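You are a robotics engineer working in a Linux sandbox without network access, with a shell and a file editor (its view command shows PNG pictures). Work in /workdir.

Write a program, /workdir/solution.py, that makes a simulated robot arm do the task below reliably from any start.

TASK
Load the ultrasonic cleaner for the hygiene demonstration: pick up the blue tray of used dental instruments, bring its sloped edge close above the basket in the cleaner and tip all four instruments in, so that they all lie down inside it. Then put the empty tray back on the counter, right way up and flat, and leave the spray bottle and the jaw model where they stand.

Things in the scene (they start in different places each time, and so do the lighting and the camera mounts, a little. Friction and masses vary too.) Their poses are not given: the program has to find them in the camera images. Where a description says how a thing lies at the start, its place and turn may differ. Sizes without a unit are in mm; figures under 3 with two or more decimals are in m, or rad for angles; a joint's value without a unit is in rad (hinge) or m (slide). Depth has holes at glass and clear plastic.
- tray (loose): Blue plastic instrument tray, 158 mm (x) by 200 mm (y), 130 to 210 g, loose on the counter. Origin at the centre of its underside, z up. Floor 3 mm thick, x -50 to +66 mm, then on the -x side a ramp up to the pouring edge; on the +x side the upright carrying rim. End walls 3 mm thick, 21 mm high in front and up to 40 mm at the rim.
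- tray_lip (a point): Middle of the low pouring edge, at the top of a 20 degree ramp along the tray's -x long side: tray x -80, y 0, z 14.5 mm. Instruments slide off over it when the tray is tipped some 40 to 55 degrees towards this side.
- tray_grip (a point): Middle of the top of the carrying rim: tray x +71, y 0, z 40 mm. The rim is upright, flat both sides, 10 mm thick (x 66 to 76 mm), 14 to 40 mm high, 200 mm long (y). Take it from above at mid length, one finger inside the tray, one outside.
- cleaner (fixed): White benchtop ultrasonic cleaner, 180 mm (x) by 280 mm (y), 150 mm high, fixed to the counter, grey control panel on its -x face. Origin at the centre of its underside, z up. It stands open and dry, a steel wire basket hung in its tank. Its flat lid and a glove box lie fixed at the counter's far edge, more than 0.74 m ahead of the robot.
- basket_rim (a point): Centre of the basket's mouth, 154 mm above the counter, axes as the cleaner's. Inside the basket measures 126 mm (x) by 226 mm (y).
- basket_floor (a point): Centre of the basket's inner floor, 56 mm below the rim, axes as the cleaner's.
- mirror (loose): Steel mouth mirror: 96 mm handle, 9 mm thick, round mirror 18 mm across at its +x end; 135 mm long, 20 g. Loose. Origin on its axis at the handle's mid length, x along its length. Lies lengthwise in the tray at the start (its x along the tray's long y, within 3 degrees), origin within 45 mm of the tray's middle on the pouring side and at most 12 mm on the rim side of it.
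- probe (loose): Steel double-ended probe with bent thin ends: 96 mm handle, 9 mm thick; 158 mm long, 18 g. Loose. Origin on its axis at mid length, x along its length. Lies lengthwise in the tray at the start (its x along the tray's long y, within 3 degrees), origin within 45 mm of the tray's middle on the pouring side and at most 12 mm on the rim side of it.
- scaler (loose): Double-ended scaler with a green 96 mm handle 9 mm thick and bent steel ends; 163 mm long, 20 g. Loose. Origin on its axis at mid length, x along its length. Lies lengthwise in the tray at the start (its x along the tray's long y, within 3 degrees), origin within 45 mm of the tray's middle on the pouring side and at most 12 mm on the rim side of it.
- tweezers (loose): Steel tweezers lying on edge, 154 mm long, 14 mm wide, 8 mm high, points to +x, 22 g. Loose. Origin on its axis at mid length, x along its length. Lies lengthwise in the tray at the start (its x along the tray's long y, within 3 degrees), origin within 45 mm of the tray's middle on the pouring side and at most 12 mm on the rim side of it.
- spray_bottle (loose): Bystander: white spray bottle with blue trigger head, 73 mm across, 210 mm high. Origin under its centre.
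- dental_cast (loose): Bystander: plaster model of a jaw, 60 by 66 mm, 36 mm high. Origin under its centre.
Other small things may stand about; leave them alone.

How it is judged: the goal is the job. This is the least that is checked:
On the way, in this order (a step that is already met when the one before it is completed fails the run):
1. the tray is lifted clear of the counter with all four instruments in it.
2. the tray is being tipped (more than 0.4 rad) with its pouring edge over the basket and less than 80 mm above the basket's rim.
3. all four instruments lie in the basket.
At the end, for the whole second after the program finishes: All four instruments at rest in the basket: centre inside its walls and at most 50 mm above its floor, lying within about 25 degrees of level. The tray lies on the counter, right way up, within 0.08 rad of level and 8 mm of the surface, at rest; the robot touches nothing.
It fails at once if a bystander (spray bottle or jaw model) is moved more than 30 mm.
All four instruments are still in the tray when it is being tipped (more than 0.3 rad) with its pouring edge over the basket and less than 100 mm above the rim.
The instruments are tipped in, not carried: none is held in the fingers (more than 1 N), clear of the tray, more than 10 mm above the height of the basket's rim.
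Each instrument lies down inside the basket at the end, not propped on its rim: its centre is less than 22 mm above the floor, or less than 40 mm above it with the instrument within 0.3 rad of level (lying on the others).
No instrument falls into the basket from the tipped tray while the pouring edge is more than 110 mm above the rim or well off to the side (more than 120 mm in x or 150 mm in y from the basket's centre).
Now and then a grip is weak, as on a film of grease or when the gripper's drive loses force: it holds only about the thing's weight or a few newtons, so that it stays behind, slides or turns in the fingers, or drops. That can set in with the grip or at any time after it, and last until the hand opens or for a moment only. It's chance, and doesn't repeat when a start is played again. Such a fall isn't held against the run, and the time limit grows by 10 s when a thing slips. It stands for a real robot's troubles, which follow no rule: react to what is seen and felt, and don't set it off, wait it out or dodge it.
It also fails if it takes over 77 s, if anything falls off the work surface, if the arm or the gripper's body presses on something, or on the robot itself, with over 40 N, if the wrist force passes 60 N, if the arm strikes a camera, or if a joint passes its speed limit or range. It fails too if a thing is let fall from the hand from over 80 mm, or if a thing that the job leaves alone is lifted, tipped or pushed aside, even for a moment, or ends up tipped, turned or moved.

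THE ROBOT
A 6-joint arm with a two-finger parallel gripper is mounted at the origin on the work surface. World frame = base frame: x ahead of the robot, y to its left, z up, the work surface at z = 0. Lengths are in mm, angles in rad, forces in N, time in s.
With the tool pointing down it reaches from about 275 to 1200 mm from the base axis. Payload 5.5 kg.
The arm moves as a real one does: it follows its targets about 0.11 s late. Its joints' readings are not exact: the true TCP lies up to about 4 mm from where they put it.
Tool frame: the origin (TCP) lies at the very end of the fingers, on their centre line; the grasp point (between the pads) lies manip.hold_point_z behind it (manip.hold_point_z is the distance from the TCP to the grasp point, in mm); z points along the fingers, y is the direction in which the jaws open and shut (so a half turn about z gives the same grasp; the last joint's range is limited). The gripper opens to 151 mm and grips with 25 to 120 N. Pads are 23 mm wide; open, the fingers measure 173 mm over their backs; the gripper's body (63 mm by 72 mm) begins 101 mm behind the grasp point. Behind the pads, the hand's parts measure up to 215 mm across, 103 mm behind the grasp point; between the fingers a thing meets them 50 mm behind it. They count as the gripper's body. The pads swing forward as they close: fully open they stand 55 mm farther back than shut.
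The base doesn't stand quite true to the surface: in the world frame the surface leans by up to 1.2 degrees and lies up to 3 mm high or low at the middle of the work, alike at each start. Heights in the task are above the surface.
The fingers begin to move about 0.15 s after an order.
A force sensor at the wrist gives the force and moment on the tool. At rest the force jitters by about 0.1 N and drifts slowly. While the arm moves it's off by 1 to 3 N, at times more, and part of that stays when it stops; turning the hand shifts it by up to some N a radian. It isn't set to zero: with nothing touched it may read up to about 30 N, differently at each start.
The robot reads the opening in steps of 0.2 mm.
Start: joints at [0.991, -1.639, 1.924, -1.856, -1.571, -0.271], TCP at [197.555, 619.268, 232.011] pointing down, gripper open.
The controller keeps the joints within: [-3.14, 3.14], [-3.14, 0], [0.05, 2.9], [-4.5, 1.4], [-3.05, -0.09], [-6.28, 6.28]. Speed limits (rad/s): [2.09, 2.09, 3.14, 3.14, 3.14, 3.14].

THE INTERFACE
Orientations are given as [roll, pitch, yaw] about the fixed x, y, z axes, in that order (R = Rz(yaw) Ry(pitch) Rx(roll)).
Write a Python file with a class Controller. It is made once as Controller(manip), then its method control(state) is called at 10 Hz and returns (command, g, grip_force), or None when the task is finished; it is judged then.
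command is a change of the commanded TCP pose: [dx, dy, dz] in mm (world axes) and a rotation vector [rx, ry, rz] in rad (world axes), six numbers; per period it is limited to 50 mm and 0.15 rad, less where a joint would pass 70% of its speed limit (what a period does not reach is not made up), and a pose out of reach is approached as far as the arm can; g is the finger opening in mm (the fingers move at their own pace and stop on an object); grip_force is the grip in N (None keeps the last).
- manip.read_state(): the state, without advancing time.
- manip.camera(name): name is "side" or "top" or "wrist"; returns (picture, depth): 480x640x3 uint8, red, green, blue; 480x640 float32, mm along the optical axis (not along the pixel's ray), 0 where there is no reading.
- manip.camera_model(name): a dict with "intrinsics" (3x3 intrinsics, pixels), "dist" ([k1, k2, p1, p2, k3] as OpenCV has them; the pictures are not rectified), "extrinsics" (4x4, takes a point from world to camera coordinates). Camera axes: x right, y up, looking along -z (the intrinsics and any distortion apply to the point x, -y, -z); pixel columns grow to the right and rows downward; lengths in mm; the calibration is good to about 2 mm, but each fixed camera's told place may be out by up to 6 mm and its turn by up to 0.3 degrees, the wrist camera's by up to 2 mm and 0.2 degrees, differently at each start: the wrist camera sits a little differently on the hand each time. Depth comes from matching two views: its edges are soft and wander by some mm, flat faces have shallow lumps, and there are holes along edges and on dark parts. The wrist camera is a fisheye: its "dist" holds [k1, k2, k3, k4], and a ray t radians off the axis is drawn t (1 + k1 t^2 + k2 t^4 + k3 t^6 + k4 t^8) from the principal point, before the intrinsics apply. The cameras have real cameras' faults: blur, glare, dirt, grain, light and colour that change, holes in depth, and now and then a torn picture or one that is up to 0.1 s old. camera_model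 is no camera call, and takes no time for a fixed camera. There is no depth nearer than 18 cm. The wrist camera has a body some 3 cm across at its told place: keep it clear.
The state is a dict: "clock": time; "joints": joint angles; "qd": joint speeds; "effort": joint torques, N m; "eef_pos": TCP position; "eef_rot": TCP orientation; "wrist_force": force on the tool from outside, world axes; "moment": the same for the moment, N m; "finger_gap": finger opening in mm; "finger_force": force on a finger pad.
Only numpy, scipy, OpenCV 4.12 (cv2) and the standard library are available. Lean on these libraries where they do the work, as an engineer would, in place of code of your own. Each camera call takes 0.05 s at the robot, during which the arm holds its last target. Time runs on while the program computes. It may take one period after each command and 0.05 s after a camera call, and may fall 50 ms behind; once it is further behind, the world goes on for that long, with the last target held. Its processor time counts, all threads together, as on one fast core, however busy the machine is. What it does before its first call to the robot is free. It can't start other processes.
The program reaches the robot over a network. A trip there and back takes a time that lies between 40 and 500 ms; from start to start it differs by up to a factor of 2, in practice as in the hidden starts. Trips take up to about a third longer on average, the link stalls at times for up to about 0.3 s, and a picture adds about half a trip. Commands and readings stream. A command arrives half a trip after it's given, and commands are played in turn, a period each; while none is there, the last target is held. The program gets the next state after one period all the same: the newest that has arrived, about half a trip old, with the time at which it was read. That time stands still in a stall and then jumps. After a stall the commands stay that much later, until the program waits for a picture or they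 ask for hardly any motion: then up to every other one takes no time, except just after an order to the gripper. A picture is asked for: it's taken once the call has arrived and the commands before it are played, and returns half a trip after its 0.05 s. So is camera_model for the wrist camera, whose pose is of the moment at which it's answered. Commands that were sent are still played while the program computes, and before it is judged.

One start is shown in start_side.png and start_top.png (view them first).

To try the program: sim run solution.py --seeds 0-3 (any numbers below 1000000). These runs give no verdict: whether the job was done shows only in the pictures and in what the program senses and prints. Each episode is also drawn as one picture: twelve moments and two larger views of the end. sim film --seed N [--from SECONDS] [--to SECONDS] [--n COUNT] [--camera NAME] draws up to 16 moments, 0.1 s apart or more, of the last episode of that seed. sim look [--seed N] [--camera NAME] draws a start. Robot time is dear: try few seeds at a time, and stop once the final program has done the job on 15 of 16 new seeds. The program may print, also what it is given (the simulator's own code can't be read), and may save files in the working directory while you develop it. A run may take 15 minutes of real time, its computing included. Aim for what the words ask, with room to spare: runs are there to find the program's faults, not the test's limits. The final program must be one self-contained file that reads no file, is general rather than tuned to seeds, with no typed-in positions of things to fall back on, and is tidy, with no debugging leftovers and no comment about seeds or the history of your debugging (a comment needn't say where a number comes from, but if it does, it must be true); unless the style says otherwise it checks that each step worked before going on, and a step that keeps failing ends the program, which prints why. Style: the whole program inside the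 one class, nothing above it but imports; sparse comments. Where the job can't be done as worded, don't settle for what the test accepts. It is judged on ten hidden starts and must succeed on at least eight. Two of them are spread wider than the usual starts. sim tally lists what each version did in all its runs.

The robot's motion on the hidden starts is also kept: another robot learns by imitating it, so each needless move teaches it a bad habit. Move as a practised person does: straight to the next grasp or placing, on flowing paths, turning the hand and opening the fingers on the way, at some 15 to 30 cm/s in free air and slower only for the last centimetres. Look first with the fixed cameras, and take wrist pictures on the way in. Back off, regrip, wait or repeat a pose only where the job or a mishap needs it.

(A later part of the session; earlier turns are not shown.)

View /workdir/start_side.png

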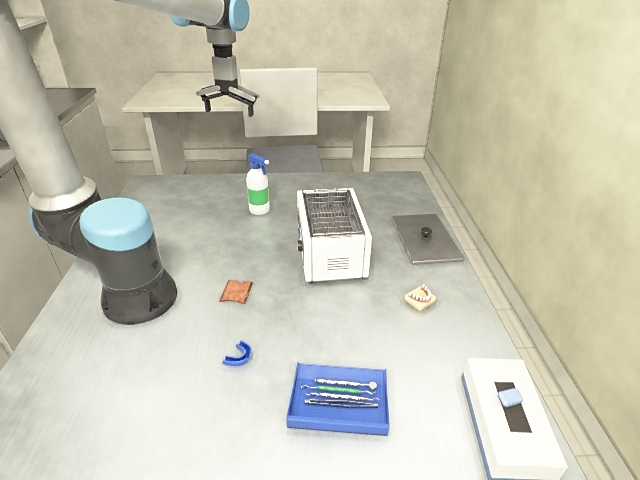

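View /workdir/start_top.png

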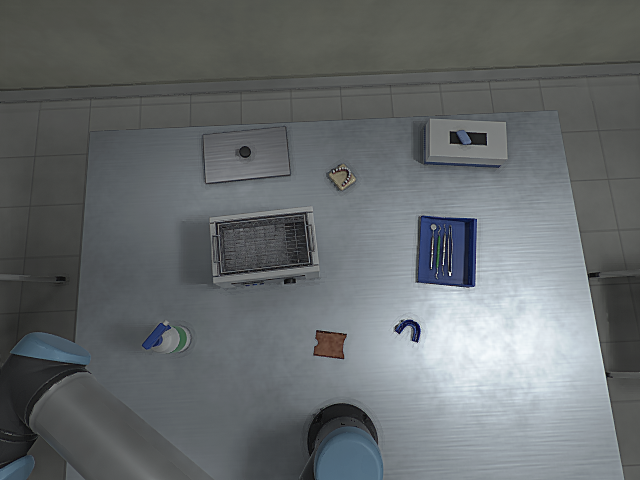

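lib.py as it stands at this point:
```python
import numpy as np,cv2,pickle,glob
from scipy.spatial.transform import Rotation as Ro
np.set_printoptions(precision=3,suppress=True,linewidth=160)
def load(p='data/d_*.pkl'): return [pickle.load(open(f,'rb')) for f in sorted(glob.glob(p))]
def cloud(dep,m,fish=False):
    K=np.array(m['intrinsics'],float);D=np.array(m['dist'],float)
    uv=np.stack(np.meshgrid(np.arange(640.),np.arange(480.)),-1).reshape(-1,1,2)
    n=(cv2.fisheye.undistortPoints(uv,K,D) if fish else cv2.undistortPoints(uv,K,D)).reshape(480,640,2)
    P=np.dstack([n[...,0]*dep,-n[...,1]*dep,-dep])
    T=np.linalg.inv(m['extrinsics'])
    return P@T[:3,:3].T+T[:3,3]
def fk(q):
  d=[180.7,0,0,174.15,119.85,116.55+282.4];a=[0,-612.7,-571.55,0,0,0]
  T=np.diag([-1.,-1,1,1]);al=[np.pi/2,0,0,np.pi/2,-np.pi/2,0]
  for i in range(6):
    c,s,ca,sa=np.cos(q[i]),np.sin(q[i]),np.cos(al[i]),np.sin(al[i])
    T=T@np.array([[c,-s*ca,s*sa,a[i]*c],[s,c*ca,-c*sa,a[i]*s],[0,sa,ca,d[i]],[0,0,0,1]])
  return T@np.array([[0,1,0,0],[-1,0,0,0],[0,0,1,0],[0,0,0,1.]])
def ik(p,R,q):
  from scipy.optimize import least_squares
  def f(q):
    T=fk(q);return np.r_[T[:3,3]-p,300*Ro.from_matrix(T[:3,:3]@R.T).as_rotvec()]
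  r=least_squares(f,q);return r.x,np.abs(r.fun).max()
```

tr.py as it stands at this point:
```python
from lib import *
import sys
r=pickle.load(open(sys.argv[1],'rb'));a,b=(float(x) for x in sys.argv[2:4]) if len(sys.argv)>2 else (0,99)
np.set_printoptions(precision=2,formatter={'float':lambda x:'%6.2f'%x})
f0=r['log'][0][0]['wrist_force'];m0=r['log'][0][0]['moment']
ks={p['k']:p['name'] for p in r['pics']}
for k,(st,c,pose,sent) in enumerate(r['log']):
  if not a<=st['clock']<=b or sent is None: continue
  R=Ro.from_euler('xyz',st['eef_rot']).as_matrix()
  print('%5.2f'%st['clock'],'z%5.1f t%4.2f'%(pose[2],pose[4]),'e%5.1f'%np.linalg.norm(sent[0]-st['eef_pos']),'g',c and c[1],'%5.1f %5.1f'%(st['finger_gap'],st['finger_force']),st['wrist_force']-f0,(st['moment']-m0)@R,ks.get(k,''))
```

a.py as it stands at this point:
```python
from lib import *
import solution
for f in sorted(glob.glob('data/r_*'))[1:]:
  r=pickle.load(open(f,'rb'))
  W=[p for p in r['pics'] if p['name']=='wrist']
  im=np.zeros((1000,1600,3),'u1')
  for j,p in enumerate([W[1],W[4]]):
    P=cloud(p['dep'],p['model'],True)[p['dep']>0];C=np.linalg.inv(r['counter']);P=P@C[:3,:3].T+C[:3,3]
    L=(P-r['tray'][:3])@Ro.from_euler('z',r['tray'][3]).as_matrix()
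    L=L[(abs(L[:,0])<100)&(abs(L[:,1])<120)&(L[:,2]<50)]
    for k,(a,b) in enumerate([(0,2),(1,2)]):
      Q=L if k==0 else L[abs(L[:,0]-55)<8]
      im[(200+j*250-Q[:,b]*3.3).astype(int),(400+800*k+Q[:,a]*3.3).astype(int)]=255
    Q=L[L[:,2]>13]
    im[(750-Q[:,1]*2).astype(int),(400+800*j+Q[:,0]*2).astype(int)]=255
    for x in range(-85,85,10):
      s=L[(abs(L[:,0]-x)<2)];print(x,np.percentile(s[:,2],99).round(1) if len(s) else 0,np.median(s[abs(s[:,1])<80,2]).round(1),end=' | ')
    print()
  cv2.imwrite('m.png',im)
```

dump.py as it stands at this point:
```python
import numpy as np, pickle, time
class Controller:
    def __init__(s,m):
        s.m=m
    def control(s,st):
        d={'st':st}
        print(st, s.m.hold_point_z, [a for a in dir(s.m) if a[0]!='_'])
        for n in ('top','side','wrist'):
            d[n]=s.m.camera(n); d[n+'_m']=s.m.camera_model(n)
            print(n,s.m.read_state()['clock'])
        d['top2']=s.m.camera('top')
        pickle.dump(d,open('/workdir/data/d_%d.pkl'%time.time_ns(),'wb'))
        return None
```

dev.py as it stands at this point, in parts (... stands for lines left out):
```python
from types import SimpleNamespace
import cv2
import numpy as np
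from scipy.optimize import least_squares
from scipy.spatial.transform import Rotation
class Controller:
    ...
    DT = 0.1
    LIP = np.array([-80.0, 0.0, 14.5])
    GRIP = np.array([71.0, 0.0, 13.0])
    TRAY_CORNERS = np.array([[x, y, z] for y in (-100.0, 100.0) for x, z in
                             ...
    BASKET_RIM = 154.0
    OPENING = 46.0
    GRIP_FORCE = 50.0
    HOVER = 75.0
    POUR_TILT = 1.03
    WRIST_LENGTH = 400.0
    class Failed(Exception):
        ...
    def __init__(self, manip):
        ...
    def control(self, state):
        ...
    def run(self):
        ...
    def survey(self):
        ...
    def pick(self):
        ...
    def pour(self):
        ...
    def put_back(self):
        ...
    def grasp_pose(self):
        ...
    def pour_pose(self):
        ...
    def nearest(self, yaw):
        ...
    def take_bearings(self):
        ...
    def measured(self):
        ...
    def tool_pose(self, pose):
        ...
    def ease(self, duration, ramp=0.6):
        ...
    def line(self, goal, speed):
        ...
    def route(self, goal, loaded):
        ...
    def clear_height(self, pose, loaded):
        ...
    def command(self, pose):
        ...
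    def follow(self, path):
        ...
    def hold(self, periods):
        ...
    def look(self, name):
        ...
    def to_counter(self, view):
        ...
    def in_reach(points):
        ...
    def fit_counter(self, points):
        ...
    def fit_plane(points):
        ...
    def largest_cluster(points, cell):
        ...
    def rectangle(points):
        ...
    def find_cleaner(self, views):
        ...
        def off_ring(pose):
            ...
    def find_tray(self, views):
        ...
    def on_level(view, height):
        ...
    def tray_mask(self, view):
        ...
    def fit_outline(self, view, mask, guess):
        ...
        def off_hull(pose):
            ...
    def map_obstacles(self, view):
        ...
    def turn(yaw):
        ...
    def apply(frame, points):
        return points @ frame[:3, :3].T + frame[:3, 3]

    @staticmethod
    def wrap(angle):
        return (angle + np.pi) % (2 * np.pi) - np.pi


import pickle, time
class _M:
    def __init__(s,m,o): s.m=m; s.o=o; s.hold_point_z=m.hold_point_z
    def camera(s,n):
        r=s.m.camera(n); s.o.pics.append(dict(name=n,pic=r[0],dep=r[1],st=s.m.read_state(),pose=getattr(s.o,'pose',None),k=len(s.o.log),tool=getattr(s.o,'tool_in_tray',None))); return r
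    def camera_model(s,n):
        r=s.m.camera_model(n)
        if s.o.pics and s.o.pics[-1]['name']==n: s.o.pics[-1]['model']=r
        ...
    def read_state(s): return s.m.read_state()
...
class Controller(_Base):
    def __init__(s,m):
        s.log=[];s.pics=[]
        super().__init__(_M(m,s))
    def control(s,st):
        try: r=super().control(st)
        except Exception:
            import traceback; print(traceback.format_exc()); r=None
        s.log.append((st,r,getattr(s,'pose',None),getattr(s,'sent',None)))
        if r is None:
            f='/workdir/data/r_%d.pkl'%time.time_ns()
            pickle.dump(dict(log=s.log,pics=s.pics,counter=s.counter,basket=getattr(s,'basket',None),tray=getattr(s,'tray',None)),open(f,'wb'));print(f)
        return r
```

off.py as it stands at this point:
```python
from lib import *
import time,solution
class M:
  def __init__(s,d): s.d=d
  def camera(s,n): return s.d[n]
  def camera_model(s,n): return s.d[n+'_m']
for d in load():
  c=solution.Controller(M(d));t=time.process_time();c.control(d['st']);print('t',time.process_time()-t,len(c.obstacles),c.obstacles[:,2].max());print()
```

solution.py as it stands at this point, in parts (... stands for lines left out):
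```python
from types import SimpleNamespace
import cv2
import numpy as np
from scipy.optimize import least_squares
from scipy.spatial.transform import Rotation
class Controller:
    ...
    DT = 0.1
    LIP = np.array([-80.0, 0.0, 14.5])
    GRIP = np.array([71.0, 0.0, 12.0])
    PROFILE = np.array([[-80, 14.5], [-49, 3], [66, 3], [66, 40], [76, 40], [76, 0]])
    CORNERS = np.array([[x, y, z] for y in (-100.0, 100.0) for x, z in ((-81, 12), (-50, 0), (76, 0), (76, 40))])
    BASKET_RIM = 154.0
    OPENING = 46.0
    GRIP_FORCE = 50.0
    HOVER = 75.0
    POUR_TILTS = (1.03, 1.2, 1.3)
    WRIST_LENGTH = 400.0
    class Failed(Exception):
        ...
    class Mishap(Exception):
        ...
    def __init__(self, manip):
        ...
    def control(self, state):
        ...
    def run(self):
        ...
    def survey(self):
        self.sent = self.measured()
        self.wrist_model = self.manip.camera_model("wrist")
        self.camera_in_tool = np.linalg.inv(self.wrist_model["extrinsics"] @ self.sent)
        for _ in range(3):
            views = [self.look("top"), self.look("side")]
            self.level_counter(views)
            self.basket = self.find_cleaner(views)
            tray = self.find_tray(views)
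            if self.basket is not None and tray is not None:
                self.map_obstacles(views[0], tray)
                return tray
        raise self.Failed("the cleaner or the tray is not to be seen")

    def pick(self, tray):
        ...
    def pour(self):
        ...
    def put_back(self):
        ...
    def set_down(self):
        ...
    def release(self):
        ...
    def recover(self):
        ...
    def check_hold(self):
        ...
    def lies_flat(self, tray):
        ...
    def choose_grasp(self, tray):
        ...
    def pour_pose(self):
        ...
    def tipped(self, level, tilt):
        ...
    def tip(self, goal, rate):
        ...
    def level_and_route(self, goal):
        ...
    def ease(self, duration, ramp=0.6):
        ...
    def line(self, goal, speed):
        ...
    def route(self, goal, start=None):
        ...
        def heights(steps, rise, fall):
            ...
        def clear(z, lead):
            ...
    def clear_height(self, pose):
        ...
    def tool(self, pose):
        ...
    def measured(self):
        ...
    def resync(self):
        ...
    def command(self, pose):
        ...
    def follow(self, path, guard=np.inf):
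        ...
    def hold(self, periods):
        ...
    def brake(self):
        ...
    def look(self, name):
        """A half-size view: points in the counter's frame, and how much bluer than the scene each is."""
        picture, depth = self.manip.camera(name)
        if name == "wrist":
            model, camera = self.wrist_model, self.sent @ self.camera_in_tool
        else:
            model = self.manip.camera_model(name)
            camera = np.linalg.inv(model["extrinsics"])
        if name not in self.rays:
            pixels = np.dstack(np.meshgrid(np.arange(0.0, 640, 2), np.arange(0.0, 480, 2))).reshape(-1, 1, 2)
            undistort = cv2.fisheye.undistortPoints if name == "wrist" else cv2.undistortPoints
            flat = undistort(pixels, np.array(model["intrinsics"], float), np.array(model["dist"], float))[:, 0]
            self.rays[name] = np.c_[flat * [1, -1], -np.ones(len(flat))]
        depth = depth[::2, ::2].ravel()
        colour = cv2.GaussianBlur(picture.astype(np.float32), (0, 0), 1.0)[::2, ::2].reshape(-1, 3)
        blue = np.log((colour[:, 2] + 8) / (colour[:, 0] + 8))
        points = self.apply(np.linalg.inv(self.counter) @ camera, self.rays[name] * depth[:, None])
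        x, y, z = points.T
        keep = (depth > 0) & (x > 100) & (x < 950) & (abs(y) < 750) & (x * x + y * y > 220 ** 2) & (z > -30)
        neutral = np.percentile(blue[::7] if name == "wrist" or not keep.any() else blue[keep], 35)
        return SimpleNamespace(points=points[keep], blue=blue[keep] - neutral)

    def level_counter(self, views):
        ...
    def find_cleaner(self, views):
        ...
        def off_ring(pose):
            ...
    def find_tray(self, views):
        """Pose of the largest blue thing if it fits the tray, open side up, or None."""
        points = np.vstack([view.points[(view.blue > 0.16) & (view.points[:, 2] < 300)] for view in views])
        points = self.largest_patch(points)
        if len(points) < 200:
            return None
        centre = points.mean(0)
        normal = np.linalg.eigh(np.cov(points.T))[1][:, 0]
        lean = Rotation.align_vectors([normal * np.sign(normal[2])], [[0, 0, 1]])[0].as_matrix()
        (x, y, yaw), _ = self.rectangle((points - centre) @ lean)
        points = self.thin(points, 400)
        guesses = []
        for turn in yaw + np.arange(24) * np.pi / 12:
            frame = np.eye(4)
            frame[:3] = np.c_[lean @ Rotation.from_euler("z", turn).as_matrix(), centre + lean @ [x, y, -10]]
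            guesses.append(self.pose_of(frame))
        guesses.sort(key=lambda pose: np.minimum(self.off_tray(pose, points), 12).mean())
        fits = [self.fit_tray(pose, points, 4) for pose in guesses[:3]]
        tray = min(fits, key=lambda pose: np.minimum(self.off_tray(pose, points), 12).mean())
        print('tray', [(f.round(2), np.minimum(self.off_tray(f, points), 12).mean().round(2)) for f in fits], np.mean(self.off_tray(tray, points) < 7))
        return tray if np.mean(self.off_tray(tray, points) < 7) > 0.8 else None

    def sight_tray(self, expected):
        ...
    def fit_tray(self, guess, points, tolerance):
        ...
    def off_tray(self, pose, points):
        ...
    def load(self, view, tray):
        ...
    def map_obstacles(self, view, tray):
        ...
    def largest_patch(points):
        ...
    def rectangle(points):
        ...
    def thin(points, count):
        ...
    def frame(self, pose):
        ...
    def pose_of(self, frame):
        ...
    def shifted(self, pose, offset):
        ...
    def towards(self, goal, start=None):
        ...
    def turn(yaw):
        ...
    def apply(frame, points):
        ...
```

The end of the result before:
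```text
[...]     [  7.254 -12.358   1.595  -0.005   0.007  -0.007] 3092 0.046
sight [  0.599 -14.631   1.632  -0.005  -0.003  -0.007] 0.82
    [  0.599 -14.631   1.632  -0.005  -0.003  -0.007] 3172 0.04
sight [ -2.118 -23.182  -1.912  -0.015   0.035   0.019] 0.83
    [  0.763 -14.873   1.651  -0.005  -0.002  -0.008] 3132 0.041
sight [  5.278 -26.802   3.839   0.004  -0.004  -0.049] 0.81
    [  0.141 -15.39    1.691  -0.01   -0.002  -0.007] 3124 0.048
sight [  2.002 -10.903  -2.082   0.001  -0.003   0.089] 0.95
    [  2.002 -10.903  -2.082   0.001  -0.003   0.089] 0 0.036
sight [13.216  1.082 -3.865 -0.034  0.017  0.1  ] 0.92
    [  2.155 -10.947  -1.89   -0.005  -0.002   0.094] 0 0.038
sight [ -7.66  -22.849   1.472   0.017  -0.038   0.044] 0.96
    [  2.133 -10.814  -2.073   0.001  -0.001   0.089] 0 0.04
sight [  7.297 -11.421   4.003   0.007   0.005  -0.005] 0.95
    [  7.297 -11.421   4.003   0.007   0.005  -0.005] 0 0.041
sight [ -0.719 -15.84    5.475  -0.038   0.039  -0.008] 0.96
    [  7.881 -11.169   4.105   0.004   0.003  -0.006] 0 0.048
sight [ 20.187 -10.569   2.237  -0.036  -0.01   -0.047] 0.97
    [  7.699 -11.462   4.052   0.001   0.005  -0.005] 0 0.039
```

```bash
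cd /workdir; python3 - <<'E'
s=open('solution.py').read()
s=s.replace("""        guesses.sort(key=lambda pose: np.minimum(self.off_tray(pose, points), 12).mean())
        fits = [self.fit_tray(pose, points, 4) for pose in guesses[:3]]
        tray = min(fits, key=lambda pose: np.minimum(self.off_tray(pose, points), 12).mean())
        print('tray', [(f.round(2), np.minimum(self.off_tray(f, points), 12).mean().round(2)) for f in fits], np.mean(self.off_tray(tray, points) < 7))
        return tray if np.mean(self.off_tray(tray, points) < 7) > 0.8 else None
""","""
        def misfit(pose):
            return np.minimum(self.off_tray(pose, points), 12).mean()

        best = np.argsort([misfit(pose) for pose in guesses])[:2]
        fits = [self.fit_tray(guesses[i], points, 4) for i in {*best, *((best + 12) % 24)}]
        tray = min(fits, key=misfit)
        print('tray', tray.round(2), [(float(f[3].round(2)), float(misfit(f).round(2))) for f in fits])
        return tray if misfit(tray) < 5 else None
""")
s=s.replace("""                self.map_obstacles(views[0], tray)
""","""                tray[2], tray[4:] = self.GRIP[2], 0
                self.map_obstacles(views[0], tray)
""")
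open('solution.py','w').write(s)
s=open('logwrap.txt').read()
s=s.replace("tool=getattr(s.o,'tool_in_tray',None)","sent=s.o.sent")
s=s.replace("    def control(s,st):","""    def run(s):
        np.set_printoptions(suppress=True,precision=3,linewidth=200)
        try: yield from super().run()
        except s.Failed as e: print('FAILED',e)
        print('end',s.state['clock'])
        if PEEK and not s.holding:
            s.opening=150
            d=s.sent[:3,0]; yaw=s.basket[2]
            g=np.r_[s.basket[:2],190,yaw,0,0]
            if abs(s.towards(g)[3])>np.pi/2: g[3]+=np.pi
            g=s.shifted(g,s.tool_in_tray[:3,0]*-30)
            yield from s.follow(s.route(g)); yield from s.hold(2); s.look('wrist')
    def control(s,st):""")
s=s.replace("tray=getattr(s,'tray',None)","home=s.home,wm=s.wrist_model,cit=s.camera_in_tool")
s=s.replace("import pickle, time","import pickle, time\nPEEK=True")
open('logwrap.txt','w').write(s)
E
mkdir -p old; mv data/r_* old/
cat > peek.py <<'E'
from lib import *
import sys
T=[]
for f in sys.argv[1:]:
  r=pickle.load(open(f,'rb'));p=r['pics'][-1]
  if p['name']!='wrist':continue
  cam=np.linalg.inv(r['counter'])@p['sent']@r['cit'];b=r['basket']
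  g=np.dstack(np.meshgrid(np.arange(-100,100,.6),np.arange(-150,150,.6)))
  P=np.dstack([g@np.array([[np.cos(b[2]),np.sin(b[2])],[-np.sin(b[2]),np.cos(b[2])]])+b[:2],np.full(g.shape[:2],105+r['home'][2]-12)])
  Q=(P-cam[:3,3])@cam[:3,:3]*[1,-1,-1]
  uv=cv2.fisheye.distortPoints((Q[...,:2]/Q[...,2:]).reshape(-1,1,2),np.array(r['wm']['intrinsics']),np.array(r['wm']['dist'])).reshape(g.shape).astype('f4')
  z=cloud(p['dep'],dict(r['wm'],extrinsics=np.linalg.inv(cam)),True)[...,2]-(r['home'][2]-12)-98
  v=cv2.applyColorMap(((z+10)*255/70).clip(0,255).astype('u1'),cv2.COLORMAP_TURBO);v[p['dep']==0]=0
  im=(255*(p['pic'][...,::-1]/255.)**.7).astype('u1')
  a=np.hstack([cv2.remap(im,uv,None,1),cv2.remap(v,uv,None,0)]);cv2.putText(a,f[-10:-4],(5,20),0,.6,(0,255,255),2);T.append(a)
while len(T)%3:T.append(T[0]*0)
cv2.imwrite('m.png',np.vstack([np.hstack(T[i:i+3]) for i in range(0,len(T),3)]))
E
cat > ev.py <<'E'
from lib import *
import sys
for f in sys.argv[1:]:
  L=pickle.load(open(f,'rb'))['log'];held=False;o=[]
  for st,c,pose,sent in L:
    if c is None or c[1]>0: held=False;n=0;continue
    n+=1
    if n>9 and (st['finger_force']<42 or abs(st['finger_gap']-7.3)>.7): o.append('%.1f:z%.0f,p%.1f,g%.1f,F%.0f'%(st['clock'],pose[2],pose[4],st['finger_gap'],st['finger_force']))
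  print(f[-10:-4],len(o),*o[:25])
E
cat solution.py logwrap.txt > dev.py; time sim run dev.py --seeds 3-8; python3 peek.py data/r_*; python3 ev.py data/r_*
```

View /workdir/m.png

```text
seed 3: ran (2.2 s, 0.14 s of it while the program computed)
  peaks (forces smoothed over 0.04 s; joint_speed as a share of its limit): {'wrist_N': 0.07, 'joint_speed': 0.0}
  printed:
    cleaner [ 478.52 -214.54    0.04] [179. 279.] 0.9885145482388974
    tray [ 798.35 -255.99    7.5    -0.62   -0.03   -0.  ] [(-1.16, 6.73), (-0.62, 6.16), (2.08, 6.84), (2.52, 6.3)]
    cleaner [ 478.41 -214.51    0.04] [180. 282.] 0.9868827160493827
    tray [ 811.05 -202.34    7.39   -1.13   -0.02    0.  ] [(-1.13, 5.75), (2.1, 6.08)]
    cleaner [ 478.64 -214.47    0.05] [182. 285.] 0.9908606245239908
    tray [ 805.17 -240.64    8.61   -0.59   -0.04    0.  ] [(-0.78, 7.11), (-0.59, 7.1), (2.38, 7.37), (2.68, 7.15)]
    FAILED the cleaner or the tray is not to be seen
    end 0.0
    Traceback (most recent call last):
      File "/workdir/dev.py", line 538, in control
        try: r=super().control(st)
               ~~~~~~~~~~~~~~~^^^^
      File "/workdir/dev.py", line 49, in control
        return next(self.script, None)
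      File "/workdir/dev.py", line 534, in run
        if abs(s.towards(g)[3])>np.pi/2: g[3]+=np.pi
               ~~~~~~~~~^^^
      File "/workdir/dev.py", line 496, in towards
        span = goal - (self.pose if start is None else start)
                       ^^^^^^^^^
    AttributeError: 'Controller' object has no attribute 'pose'
    
    /workdir/data/r_1799223462488941759.pkl
seed 4: ran (20.9 s, 0.07 s of it while the program computed)
  peaks (forces smoothed over 0.04 s; joint_speed as a share of its limit): {'wrist_N': 12.16, 'joint_speed': 0.46}
  printed:
    cleaner [560.16 211.33   2.94] [177. 289.] 0.9852216748768473
    tray [ 557.68 -226.32   11.58    0.9     0.01   -0.  ] [(0.9, 2.75), (-2.22, 3.78), (-2.22, 3.78), (0.9, 2.75)]
    sight [ 1.13  -2.596  1.539  0.009  0.004 -0.002] 0.86
    load 2680
    sight [-1.128 -1.415 -0.681 -0.007 -0.011 -0.001] 0.8
    hold 8.5 [-1.128 -1.415 -0.681 -0.007 -0.011 -0.001] load 3720
    sight [ 0.308  0.433  0.138 -0.003  0.01   0.003] 0.95
    hold 11.3 [ 0.308  0.433  0.138 -0.003  0.01   0.003] load 4
    sight [ 0.851 -0.553  0.072  0.009 -0.003 -0.   ] 0.96
    hold 14.7 [ 0.851 -0.553  0.072  0.009 -0.003 -0.   ] load 0
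    sight [-2.505  1.81   0.048  0.004 -0.003  0.003] 0.97
    Done: the tray is empty and lies flat on the counter.
    end 17.05
    /workdir/data/r_1799223482164252452.pkl
seed 5: ran (20.72 s, 0.07 s of it while the program computed)
  peaks (forces smoothed over 0.04 s; joint_speed as a share of its limit): {'wrist_N': 10.57, 'joint_speed': 0.4}
  printed:
    cleaner [ 471.79 -218.09    3.04] [179. 281.] 0.9889361702127659
    tray [556.99 209.21  13.05   0.87  -0.02   0.02] [(0.87, 3.78), (-2.32, 5.02), (-2.28, 5.04), (0.87, 3.78)]
    sight [-0.249 -2.405  2.279  0.     0.005  0.002] 0.87
    load 2812
    sight [-0.85  -1.669 -0.623 -0.014 -0.011 -0.004] 0.81
    hold 7.7 [-0.85  -1.669 -0.623 -0.014 -0.011 -0.004] load 3788
    sight [ 0.296 -0.541  0.48   0.008  0.007 -0.006] 0.94
    hold 10.5 [ 0.296 -0.541  0.48   0.008  0.007 -0.006] load 0
    sight [ 0.279  0.52  -0.149  0.006 -0.002  0.002] 0.95
    hold 14.4 [ 0.279  0.52  -0.149  0.006 -0.002  0.002] load 0
    sight [-2.712  0.91   0.121  0.006 -0.001  0.002] 0.96
    Done: the tray is empty and lies flat on the counter.
    end 16.6417
    /workdir/data/r_1799223481995819212.pkl
seed 6: ran (21.46 s, 0.06 s of it while the program computed)
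  peaks (forces smoothed over 0.04 s; joint_speed as a share of its limit): {'wrist_N': 12.64, 'joint_speed': 0.45}
  printed:
    cleaner [535.07 199.94   3.09] [183. 283.] 0.9805491990846682
    tray [ 570.15 -128.92   12.78   -2.72    0.01   -0.  ] [(0.44, 4.6), (-2.72, 3.46), (-2.71, 3.46), (0.44, 4.6)]
    sight [-1.585 -3.755  0.49   0.035 -0.004 -0.002] 0.88
    load 3016
    sight [ 1.726 -1.675 -0.472  0.011 -0.006  0.002] 0.83
    hold 8.6 [ 1.726 -1.675 -0.472  0.011 -0.006  0.002] load 4108
    sight [-0.246  0.826  0.197 -0.001  0.002 -0.001] 0.97
    hold 11.4 [-0.246  0.826  0.197 -0.001  0.002 -0.001] load 0
    sight [-0.844  0.332  0.032 -0.008 -0.003 -0.   ] 0.95
    hold 15.4 [-0.844  0.332  0.032 -0.008 -0.003 -0.   ] load 0
    sight [-0.352  0.446  0.215 -0.001 -0.002 -0.002] 0.98
    Done: the tray is empty and lies flat on the counter.
    end 17.8333
    /workdir/data/r_1799223481000891660.pkl
seed 7: ran (19.07 s, 0.06 s of it while the program computed)
  peaks (forces smoothed over 0.04 s; joint_speed as a share of its limit): {'wrist_N': 13.04, 'joint_speed': 0.41}
  printed:
    cleaner [ 493.9  -171.57    3.  ] [181. 288.] 0.9874791318864775
    tray [408.1  252.12  12.68  -1.73  -0.     0.  ] [(1.4, 4.72), (1.47, 4.8), (-1.73, 3.41), (-1.73, 3.4)]
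    sight [ 2.781 -4.81   2.474 -0.018 -0.003 -0.004] 0.88
    load 2800
    sight [ 2.314  1.586 -0.269 -0.004 -0.013 -0.003] 0.82
    hold 6.5 [ 2.314  1.586 -0.269 -0.004 -0.013 -0.003] load 3940
    sight [-0.399  0.612  0.567 -0.001  0.009  0.001] 0.95
    hold 9.3 [-0.399  0.612  0.567 -0.001  0.009  0.001] load 0
    sight [ 0.212 -0.756 -0.167  0.007 -0.003  0.002] 0.94
    hold 12.7 [ 0.212 -0.756 -0.167  0.007 -0.003  0.002] load 0
    sight [ 1.165 -0.864  0.45   0.004 -0.004 -0.002] 0.96
    Done: the tray is empty and lies flat on the counter.
    end 15.125
    /workdir/data/r_1799223485981339733.pkl
seed 8: ran (21.27 s)
  peaks (forces smoothed over 0.04 s; joint_speed as a share of its limit): {'wrist_N': 12.01, 'joint_speed': 0.34}
  printed:
    cleaner [521.47 242.39   0.14] [180. 287.] 0.9876084262701363
    tray [ 533.17 -160.     14.45   -2.74   -0.03    0.01] [(0.41, 4.12), (-2.74, 3.03)]
    sight [-2.888  1.297  1.13   0.011  0.002  0.003] 0.88
    load 3076
    sight [ 0.925 -1.353 -4.849  0.016 -0.014  0.003] 0.85
    hold 8.3 [ 0.925 -1.353 -4.849  0.016 -0.014  0.003] load 3928
    sight [-0.582  0.782  0.403 -0.022  0.011  0.017] 0.96
    hold 11.0 [-0.582  0.782  0.403 -0.022  0.011  0.017] load 16
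    sight [ 0.313 -0.323 -0.054  0.001 -0.001  0.001] 0.96
    hold 15.1 [ 0.313 -0.323 -0.054  0.001 -0.001  0.001] load 0
    sight [-1.091  1.613  0.283 -0.006 -0.004 -0.001] 0.96
    Done: the tray is empty and lies flat on the counter.
    end 17.45
    /workdir/data/r_1799223509341019811.pkl
seed 4 drawn, picture: /workdir/pics/film_16_4.png
seed 5 drawn, picture: /workdir/pics/film_16_5.png
seed 6 drawn, picture: /workdir/pics/film_16_6.png
seed 7 drawn, picture: /workdir/pics/film_16_7.png
seed 8 drawn, picture: /workdir/pics/film_16_8.png
6 run
941759 0
891660 0
819212 0
252452 0
339733 0
019811 94 6.2:z64,p0.0,g6.5,F54 6.3:z85,p0.0,g6.5,F54 6.5:z105,p0.0,g6.5,F54 6.5:z126,p0.0,g6.5,F54 6.7:z146,p0.0,g6.5,F54 6.8:z166,p0.0,g6.5,F54 6.8:z183,p0.0,g6.5,F54 7.0:z193,p0.0,g6.5,F54 7.0:z197,p0.0,g6.5,F54 7.1:z198,p0.0,g6.5,F54 7.2:z198,p0.0,g6.5,F54 7.3:z198,p0.0,g6.5,F54 7.5:z198,p0.0,g6.5,F54 7.5:z198,p0.0,g6.5,F54 7.7:z198,p0.0,g6.5,F54 7.8:z198,p0.0,g6.5,F54 7.8:z198,p0.0,g6.5,F54 8.0:z198,p0.0,g6.5,F54 8.1:z198,p0.0,g6.5,F54 8.1:z198,p0.0,g6.5,F54 8.2:z198,p0.0,g6.5,F54 8.3:z193,p-0.0,g6.5,F54 8.6:z194,p-0.0,g6.5,F54 8.7:z198,p-0.1,g6.5,F54 8.8:z203,p-0.1,g6.5,F54

real	0m57.746s
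user	0m0.022s
sys	0m0.013s
```

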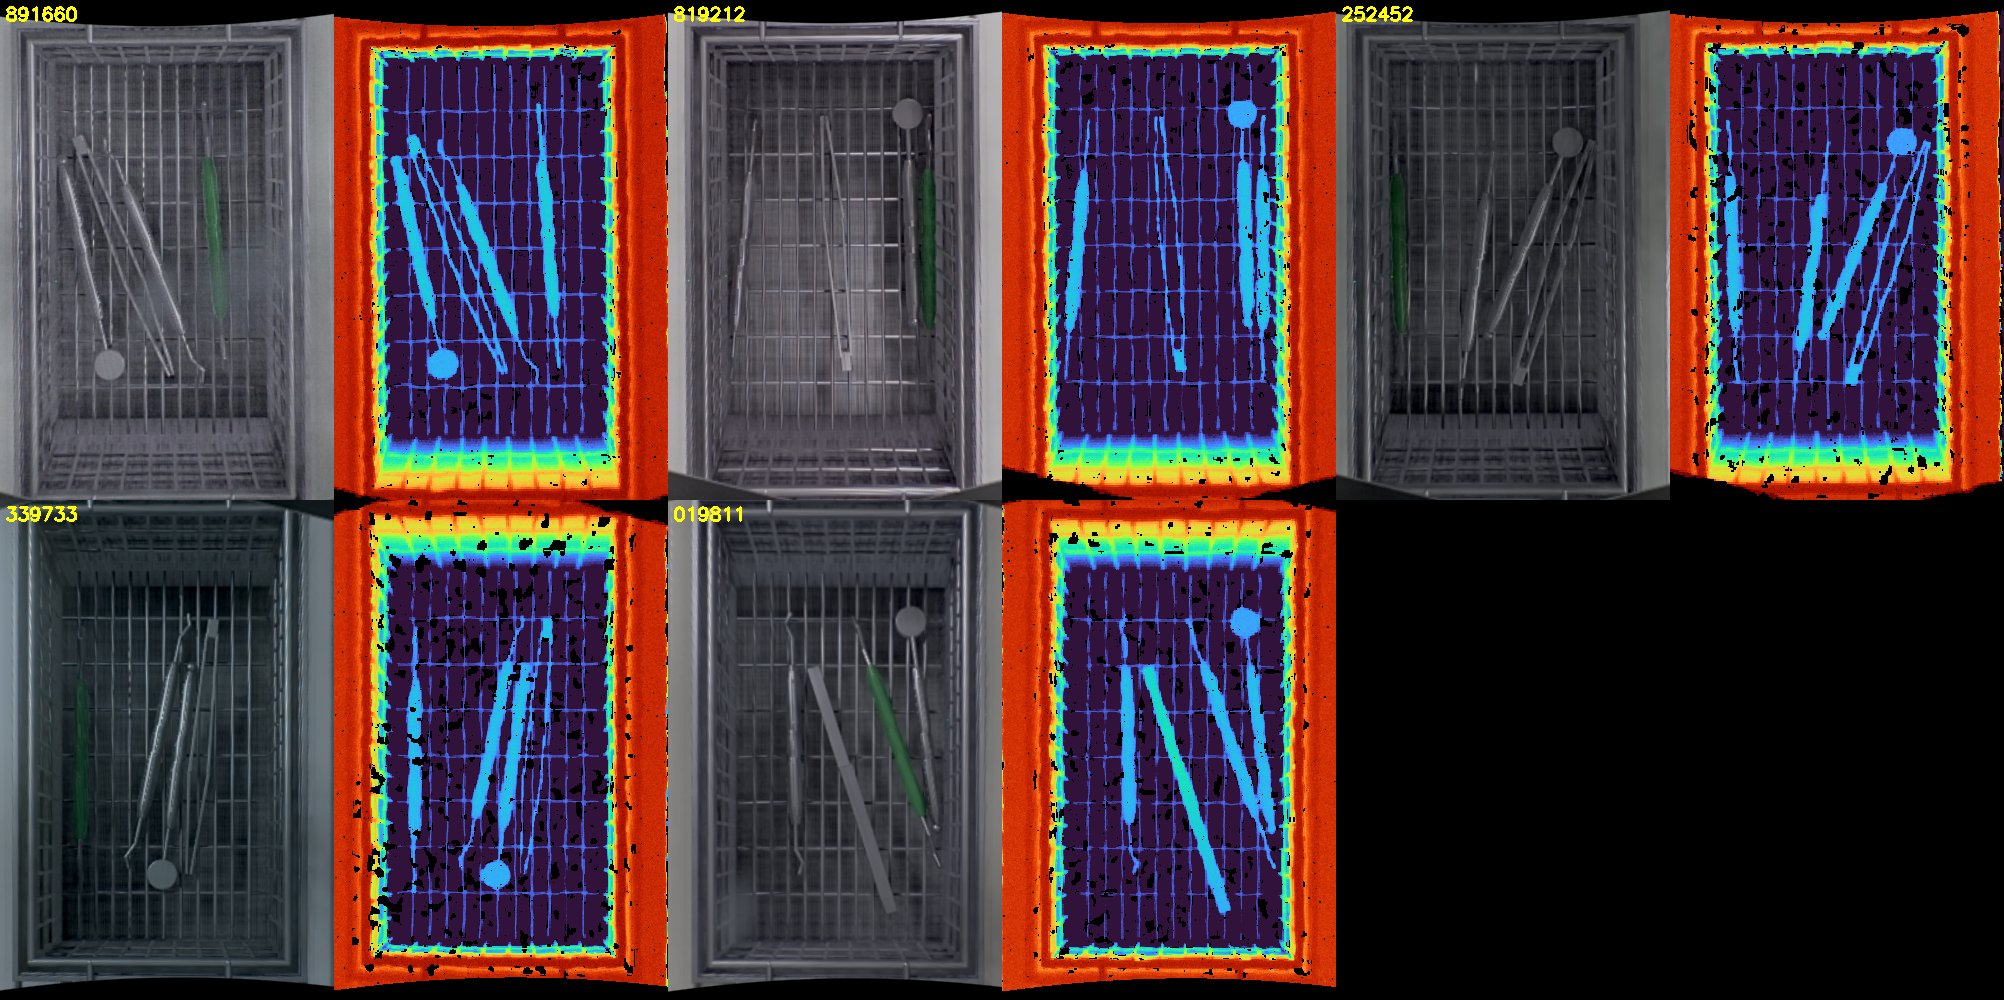

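```bash
cd /workdir; python3 tr.py data/r_*019811.pkl 5.2 6.6; cat > a.py <<'E'
from lib import *
r=pickle.load(open(glob.glob('data/r_*941759.pkl')[0],'rb'))
o=[]
for p in r['pics'][:2]:
  c=cv2.GaussianBlur(p['pic'].astype('f4'),(0,0),1);b=np.log((c[...,2]+8)/(c[...,0]+8));b-=np.percentile(b[200:],35)
  o.append(np.vstack([p['pic'][...,::-1],cv2.applyColorMap((b*400+60).clip(0,255).astype('u1'),cv2.COLORMAP_TURBO)]))
cv2.imwrite('m.png',np.hstack(o))
E
python3 a.py
```

View /workdir/m.png

```text
Traceback (most recent call last):
  File "/workdir/tr.py", line 10, in <module>
    print('%5.2f'%st['clock'],'z%5.1f t%4.2f'%(pose[2],pose[4]),'e%5.1f'%np.linalg.norm(sent[0]-st['eef_pos']),'g',c and c[1],'%5.1f %5.1f'%(st['finger_gap'],st['finger_force']),st['wrist_force']-f0,(st['moment']-m0)@R,ks.get(k,''))
                                                                                        ~~~~~~~^~~~~~~~~~~~~~
ValueError: operands could not be broadcast together with shapes (4,) (3,)
```

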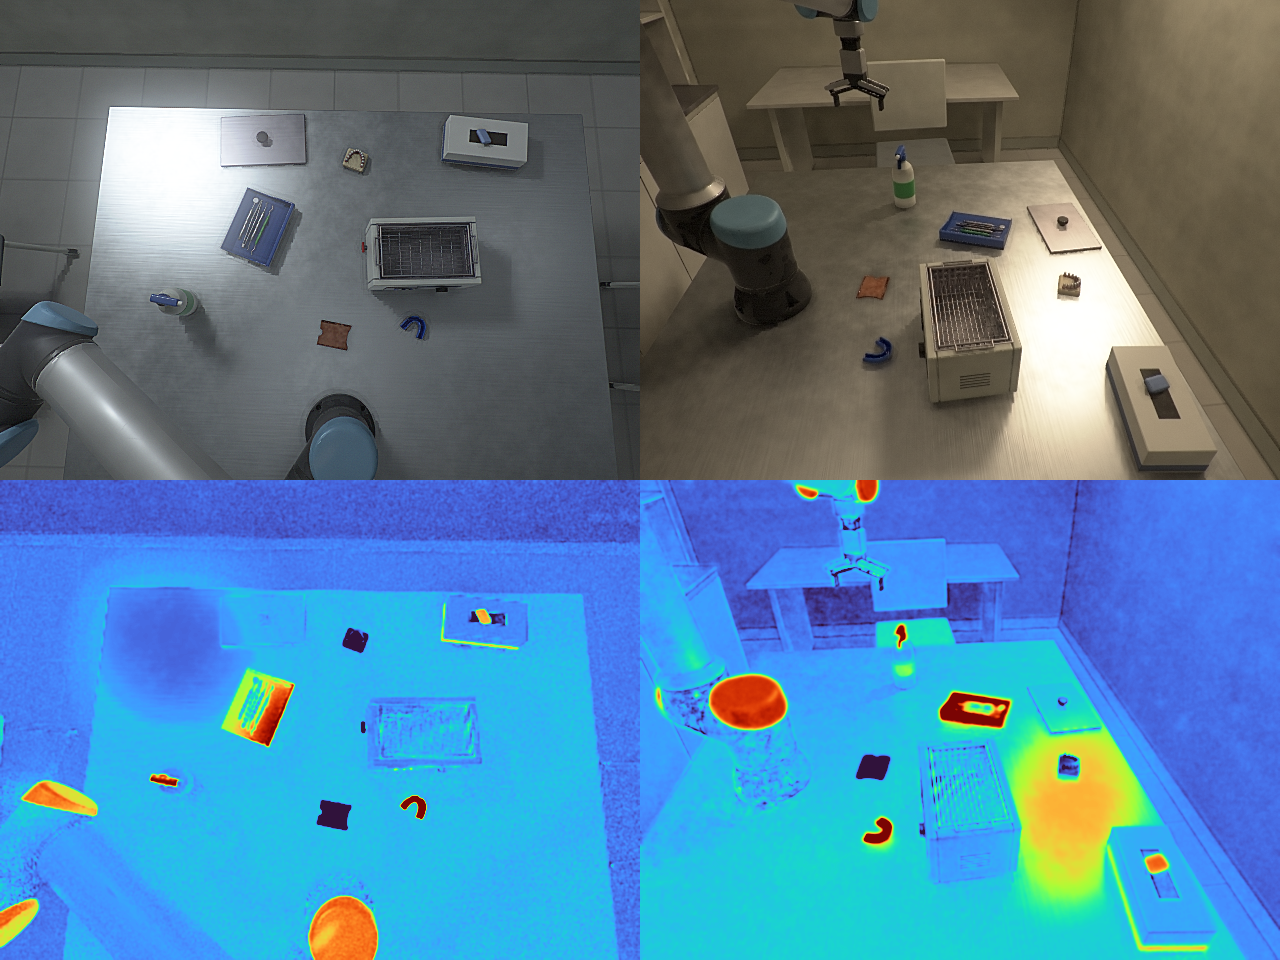

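```bash
cd /workdir; sed -i "s/sent\[0\]-st/sent[:3,3]-st/" tr.py; python3 tr.py data/r_*019811.pkl 5.2 6.6
python3 - <<'E'
s=open('solution.py').read()
s=s.replace("""        return SimpleNamespace(points=points[keep], blue=blue[keep] - neutral)
""","""        blue = np.where(colour[:, 0] < 205, blue - neutral, 0)  # overexposed glare has no true colour
        return SimpleNamespace(points=points[keep], blue=blue[keep])
""")
s=s.replace('''        """Pose of the largest blue thing if it fits the tray, open side up, or None."""
        points = np.vstack([view.points[(view.blue > 0.16) & (view.points[:, 2] < 300)] for view in views])
        points = self.largest_patch(points)
        if len(points) < 200:
            return None
''','''        """Pose of the tray, open side up, from all views together or else from any one; None if none fits."""
        for chosen in (views, *([view] for view in views)):
            for blue in (0.16, 0.4):
                points = np.vstack([v.points[(v.blue > blue) & (v.points[:, 2] < 300)] for v in chosen])
                tray = self.match_tray(self.largest_patch(points))
                if tray is not None:
                    return tray
        return None

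    def match_tray(self, points):
        if len(points) < 200:
            return None
''')
s=s.replace("""        print('tray', tray.round(2), [(float(f[3].round(2)), float(misfit(f).round(2))) for f in fits])
        return tray if misfit(tray) < 5 else None
""","""        x, _, z = self.apply(np.linalg.inv(self.frame(tray)), points).T
        on_rim = np.mean((abs(x - 71) < 12) & (z > 22))
        print('tray', tray.round(2), [(float(f[3].round(2)), float(misfit(f).round(2))) for f in fits], on_rim)
        return tray if misfit(tray) < 5 and on_rim > 0.03 else None
""")
open('solution.py','w').write(s)
E
sed -i '/print/d' dump.py; sim run dump.py --seeds 100-119 | tail -1; sed -i 's/^for d in load/np.set_printoptions(precision=2)\nfor d in load/; s/;print()$//' off.py; python3 off.py
```

```text
 5.25 z 13.6 t0.00 e 20.2 g 46.0  45.9   0.0 [  2.04   0.17  -0.72] [ -0.00  -0.02  -0.03] 
 5.35 z 13.1 t0.00 e 10.2 g 0.0  45.9   0.0 [  1.20  -0.34  -0.90] [ -0.01  -0.02  -0.03] 
 5.44 z 13.1 t0.00 e  3.9 g 0.0  45.9   0.0 [  1.84  -0.45  -0.51] [  0.00  -0.01  -0.03] 
 5.55 z 13.1 t0.00 e  0.6 g 0.0  45.9   0.0 [  1.92  -0.05  -0.35] [  0.01  -0.01  -0.03] 
 5.65 z 13.1 t0.00 e  0.1 g 0.0  33.0   0.0 [  1.76  -0.11  -0.44] [  0.01  -0.01  -0.03] 
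 5.75 z 13.1 t0.00 e  0.1 g 0.0  17.0   0.0 [  1.89  -0.20  -0.20] [  0.01  -0.01  -0.03] 
 5.85 z 13.6 t0.00 e  0.5 g 0.0   7.4  51.1 [  0.90  -0.07   5.04] [  0.25   0.21  -0.04] 
 5.95 z 17.9 t0.00 e  4.4 g 0.0   7.4  51.3 [  1.21   0.03   6.28] [  0.17   0.19  -0.06] 
 6.05 z 28.1 t0.00 e 14.6 g 0.0   7.4  50.4 [  2.22  -1.06   0.40] [ -0.12  -0.20  -0.02] 
 6.14 z 44.4 t0.00 e 29.6 g 0.0   7.4  49.8 [  1.69  -0.53  -2.66] [  0.14   0.00  -0.04] 
 6.24 z 64.4 t0.00 e 44.1 g 0.0   6.5  53.6 [  1.14  -0.28  -2.91] [  0.26  -0.02  -0.03] 
 6.35 z 84.9 t0.00 e 52.4 g 0.0   6.5  53.8 [  2.67   0.66  -3.48] [  0.14  -0.01  -0.04] 
 6.45 z105.4 t0.00 e 58.1 g 0.0   6.5  53.8 [  2.12  -0.22  -2.62] [  0.13  -0.03  -0.05] 
 6.55 z125.9 t0.00 e 65.7 g 0.0   6.5  53.8 [  2.71  -1.06  -2.65] [  0.12  -0.13  -0.03] 
20 run
cleaner [560.27 210.98   2.94] [178. 280.] 0.988929889298893
tray [ 557.48 -225.41   11.95    0.89    0.      0.  ] [(0.89, 2.8), (0.89, 2.69), (-2.26, 3.97), (-2.26, 3.97)] 0.1025
t 0.13237749100000018 3617 213.4356383161219
cleaner [ 478.2  -214.04    0.04] [180. 280.] 0.9873887240356083
tray [538.59 180.    14.25  -1.93  -0.02  -0.01] [(1.21, 4.36), (-1.93, 2.95), (-1.92, 2.96), (1.19, 4.39)] 0.1225
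t 0.13374851200000015 3940 218.60887277009112
cleaner [522.11 199.72   2.94] [178. 281.] 0.9904076738609112
tray [ 613.76 -129.06   12.98   -0.49   -0.01   -0.01] [(2.65, 3.86), (-0.49, 2.89)] 0.1075
t 0.10542182000000011 3865 212.5772309539764
cleaner [ 495.07 -212.47    0.22] [183. 295.] 0.9198743126472899
tray [581.25 187.13  10.41   0.66   0.02   0.  ] [(0.67, 3.31), (-2.49, 4.48), (-2.49, 4.49), (0.66, 3.29)] 0.11
t 0.1611136419999999 3809 215.82951295649968
cleaner [ 471.78 -218.46    3.04] [180. 287.] 0.983065198983912
tray [558.29 208.81  12.48   0.88  -0.01   0.01] [(0.88, 3.63), (0.92, 3.73), (-2.27, 4.84), (-2.26, 4.85)] 0.0975
t 0.1413993549999999 3549 213.27005287199725
cleaner [534.74 199.92   3.09] [183. 285.] 0.9804372842347526
tray [ 570.01 -129.93   11.8    -2.7     0.02   -0.01] [(0.45, 4.61), (-2.7, 3.23), (-2.69, 3.23), (0.45, 4.61)] 0.095
t 0.13709161299999995 3712 214.86843923440705
cleaner [ 493.81 -171.47    3.01] [182. 278.] 0.9932603201347936
tray [406.14 250.77  12.75  -1.73  -0.    -0.  ] [(1.41, 4.53), (-1.73, 3.12), (-1.73, 3.12), (1.41, 4.53)] 0.1075
t 0.14247244400000003 3959 224.70419689167113
cleaner [521.66 242.64   0.14] [181. 282.] 0.9907407407407407
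tray [ 533.18 -161.71   13.24   -2.72   -0.02    0.01] [(0.44, 4.49), (0.44, 4.48), (-2.72, 3.44), (-2.72, 3.44)] 0.1075
t 0.12835361999999995 4160 216.18954969256825
cleaner [512.23 222.2    3.04] [178. 292.] 0.9854439592430859
tray [ 471.01 -119.81    9.85    1.22   -0.     -0.02] [(1.22, 4.14), (-1.92, 4.84)] 0.0725
t 0.12208699599999973 4098 215.72147128857495
cleaner [ 494.51 -172.45    0.04] [179. 288.] 0.9773260359655981
tray [464.43 183.44  12.43  -2.01  -0.     0.  ] [(1.17, 5.11), (1.19, 4.99), (-2.01, 3.74), (-1.97, 3.76)] 0.1275
t 0.14860354600000036 3784 225.50084603419407
cleaner [ 541.49 -235.25    0.18] [188. 286.] 0.9830508474576272
tray [514.35 207.14  12.27   2.19   0.     0.01] [(2.19, 4.28), (-0.98, 5.03), (-0.98, 5.04), (2.19, 4.28)] 0.0875
t 0.16969479599999993 3595 211.98764927390323
cleaner [554.35 212.1    2.92] [180. 285.] 0.9808612440191388
tray [ 493.12 -258.45   12.99    3.04   -0.      0.  ] [(3.04, 2.35), (-0.14, 3.29), (-0.14, 3.29), (3.03, 2.35)] 0.0775
t 0.1422060140000001 3647 214.658650615029
cleaner [548.24 250.96   3.14] [183. 300.] 0.9424460431654677
tray [ 503.88 -266.22   12.59    0.28    0.01    0.01] [(0.26, 2.71), (0.28, 2.71), (-2.9, 3.31), (-2.88, 3.27)] 0.0525
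t 0.14466553599999976 3904 214.66054895216428
cleaner [ 554.72 -242.15    3.13] [179. 280.] 0.9911717495987159
tray [516.66 204.86  13.11  -1.45  -0.01   0.01] [(1.67, 4.26), (-1.46, 3.02), (-1.45, 3.02), (1.67, 4.26)] 0.115
t 0.13571996200000003 3972 215.82901545187786
cleaner [549.7  225.91   2.96] [177. 285.] 0.9742895805142084
tray [ 380.92 -358.44   12.58   -1.89    0.02    0.01] [(1.24, 4.58), (1.25, 4.59), (-1.89, 3.16), (-1.89, 3.16)] 0.1275
t 0.1293753999999998 3627 213.4148583907858
cleaner [542.79 206.35   0.11] [182. 288.] 0.9681978798586572
tray [ 459.13 -377.75   10.24   -2.12    0.02    0.01] [(1.03, 4.54), (-2.13, 3.19), (-2.12, 3.19), (0.97, 4.57)] 0.115
t 0.14441928500000012 3785 217.1858450776541
cleaner [557.98 217.55   3.07] [181. 280.] 0.985731272294887
tray [ 557.56 -334.27   11.97   -2.17    0.02    0.01] [(0.96, 4.66), (-2.17, 2.99), (-2.17, 2.99), (0.94, 4.64)] 0.13
t 0.141335824 3503 223.29371390586186
cleaner [ 519.75 -236.52    3.06] [178. 286.] 0.9835082458770614
tray [620.59 164.26  12.31  -0.5    0.01   0.01] [(2.64, 4.44), (2.69, 4.46), (-0.5, 3.63), (-0.47, 3.69)] 0.0625
t 0.14662326699999984 3769 214.00783421127417
cleaner [ 486.5  -178.97    0.01] [190. 289.] 0.9108658743633277
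tray [533.8  370.65  10.27   1.11   0.02   0.  ] [(1.12, 4.51), (1.11, 4.49), (-1.98, 5.45), (-1.92, 5.56)] 0.1
t 0.14357447499999987 3445 216.11481414651664
cleaner [510.33 184.08   0.07] [181. 277.] 0.9786276715410573
tray [ 477.71 -185.74   13.07    2.09   -0.      0.01] [(2.09, 3.36), (2.12, 3.38), (-1.07, 4.13), (-1.07, 4.13)] 0.09
t 0.14083617399999993 3385 214.78345113196508
cleaner [506.3  238.81   2.9 ] [183. 296.] 0.9453883495145631
tray [ 505.23 -227.28   10.98    2.15    0.02   -0.  ] [(2.15, 2.74), (2.15, 2.74), (-0.98, 3.68), (-0.98, 3.67)] 0.09
t 0.14501004500000025 3889 216.17687919964763
cleaner [505.56 187.68   0.05] [188. 288.] 0.974025974025974
tray [ 565.67 -244.51   12.32   -2.47    0.     -0.  ] [(0.67, 4.18), (0.67, 4.18), (-2.47, 2.85), (-2.47, 2.85)] 0.095
t 0.14265061499999954 3747 217.82417606960675
cleaner [ 468.66 -244.33    0.16] [179. 291.] 0.9569028487947406
tray [550.05 257.27  12.32   1.09   0.    -0.01] [(1.09, 3.52), (-2.04, 4.3), (-2.04, 4.3), (1.09, 3.52)] 0.0975
t 0.13538815300000007 4033 217.82397437489155
cleaner [ 521.64 -197.96    0.1 ] [185. 291.] 0.9606358819076457
tray [361.83 230.28  10.58  -2.69   0.01   0.01] [(0.44, 4.8), (0.48, 4.81), (-2.69, 3.63), (-2.67, 3.67)] 0.1
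t 0.15284924799999988 3710 212.66823758926722
cleaner [508.78 239.34   0.22] [182. 288.] 0.975929978118162
tray [ 499.71 -322.13   14.2    -1.65   -0.01    0.  ] [(1.5, 4.16), (-1.65, 2.8), (-1.65, 2.8), (1.47, 4.15)] 0.1175
t 0.13753389300000052 3602 212.39158770568005
cleaner [557.78 189.07   3.07] [185. 294.] 0.9718482252141983
tray [ 632.64 -200.27   12.46    1.45    0.      0.  ] [(1.43, 3.07), (-1.69, 3.8), (-1.69, 3.79), (1.45, 2.76)] 0.1025
t 0.1494720169999999 3659 213.2269293563191
cleaner [565.58 233.91   2.96] [179. 285.] 0.9929245283018868
tray [ 586.36 -287.25   10.84   -1.23    0.03    0.01] [(1.88, 4.38), (1.88, 4.38), (-1.23, 2.94), (-1.23, 2.94)] 0.12
t 0.13881861299999976 3659 212.59485391374687
cleaner [ 518.74 -250.64    3.  ] [189. 284.] 0.9615384615384616
tray [534.96 369.57  12.28   1.06   0.    -0.  ] [(1.05, 3.23), (-2.12, 4.34), (-2.12, 4.34), (1.06, 3.22)] 0.1
t 0.1255676189999999 3750 212.78755452341113
```

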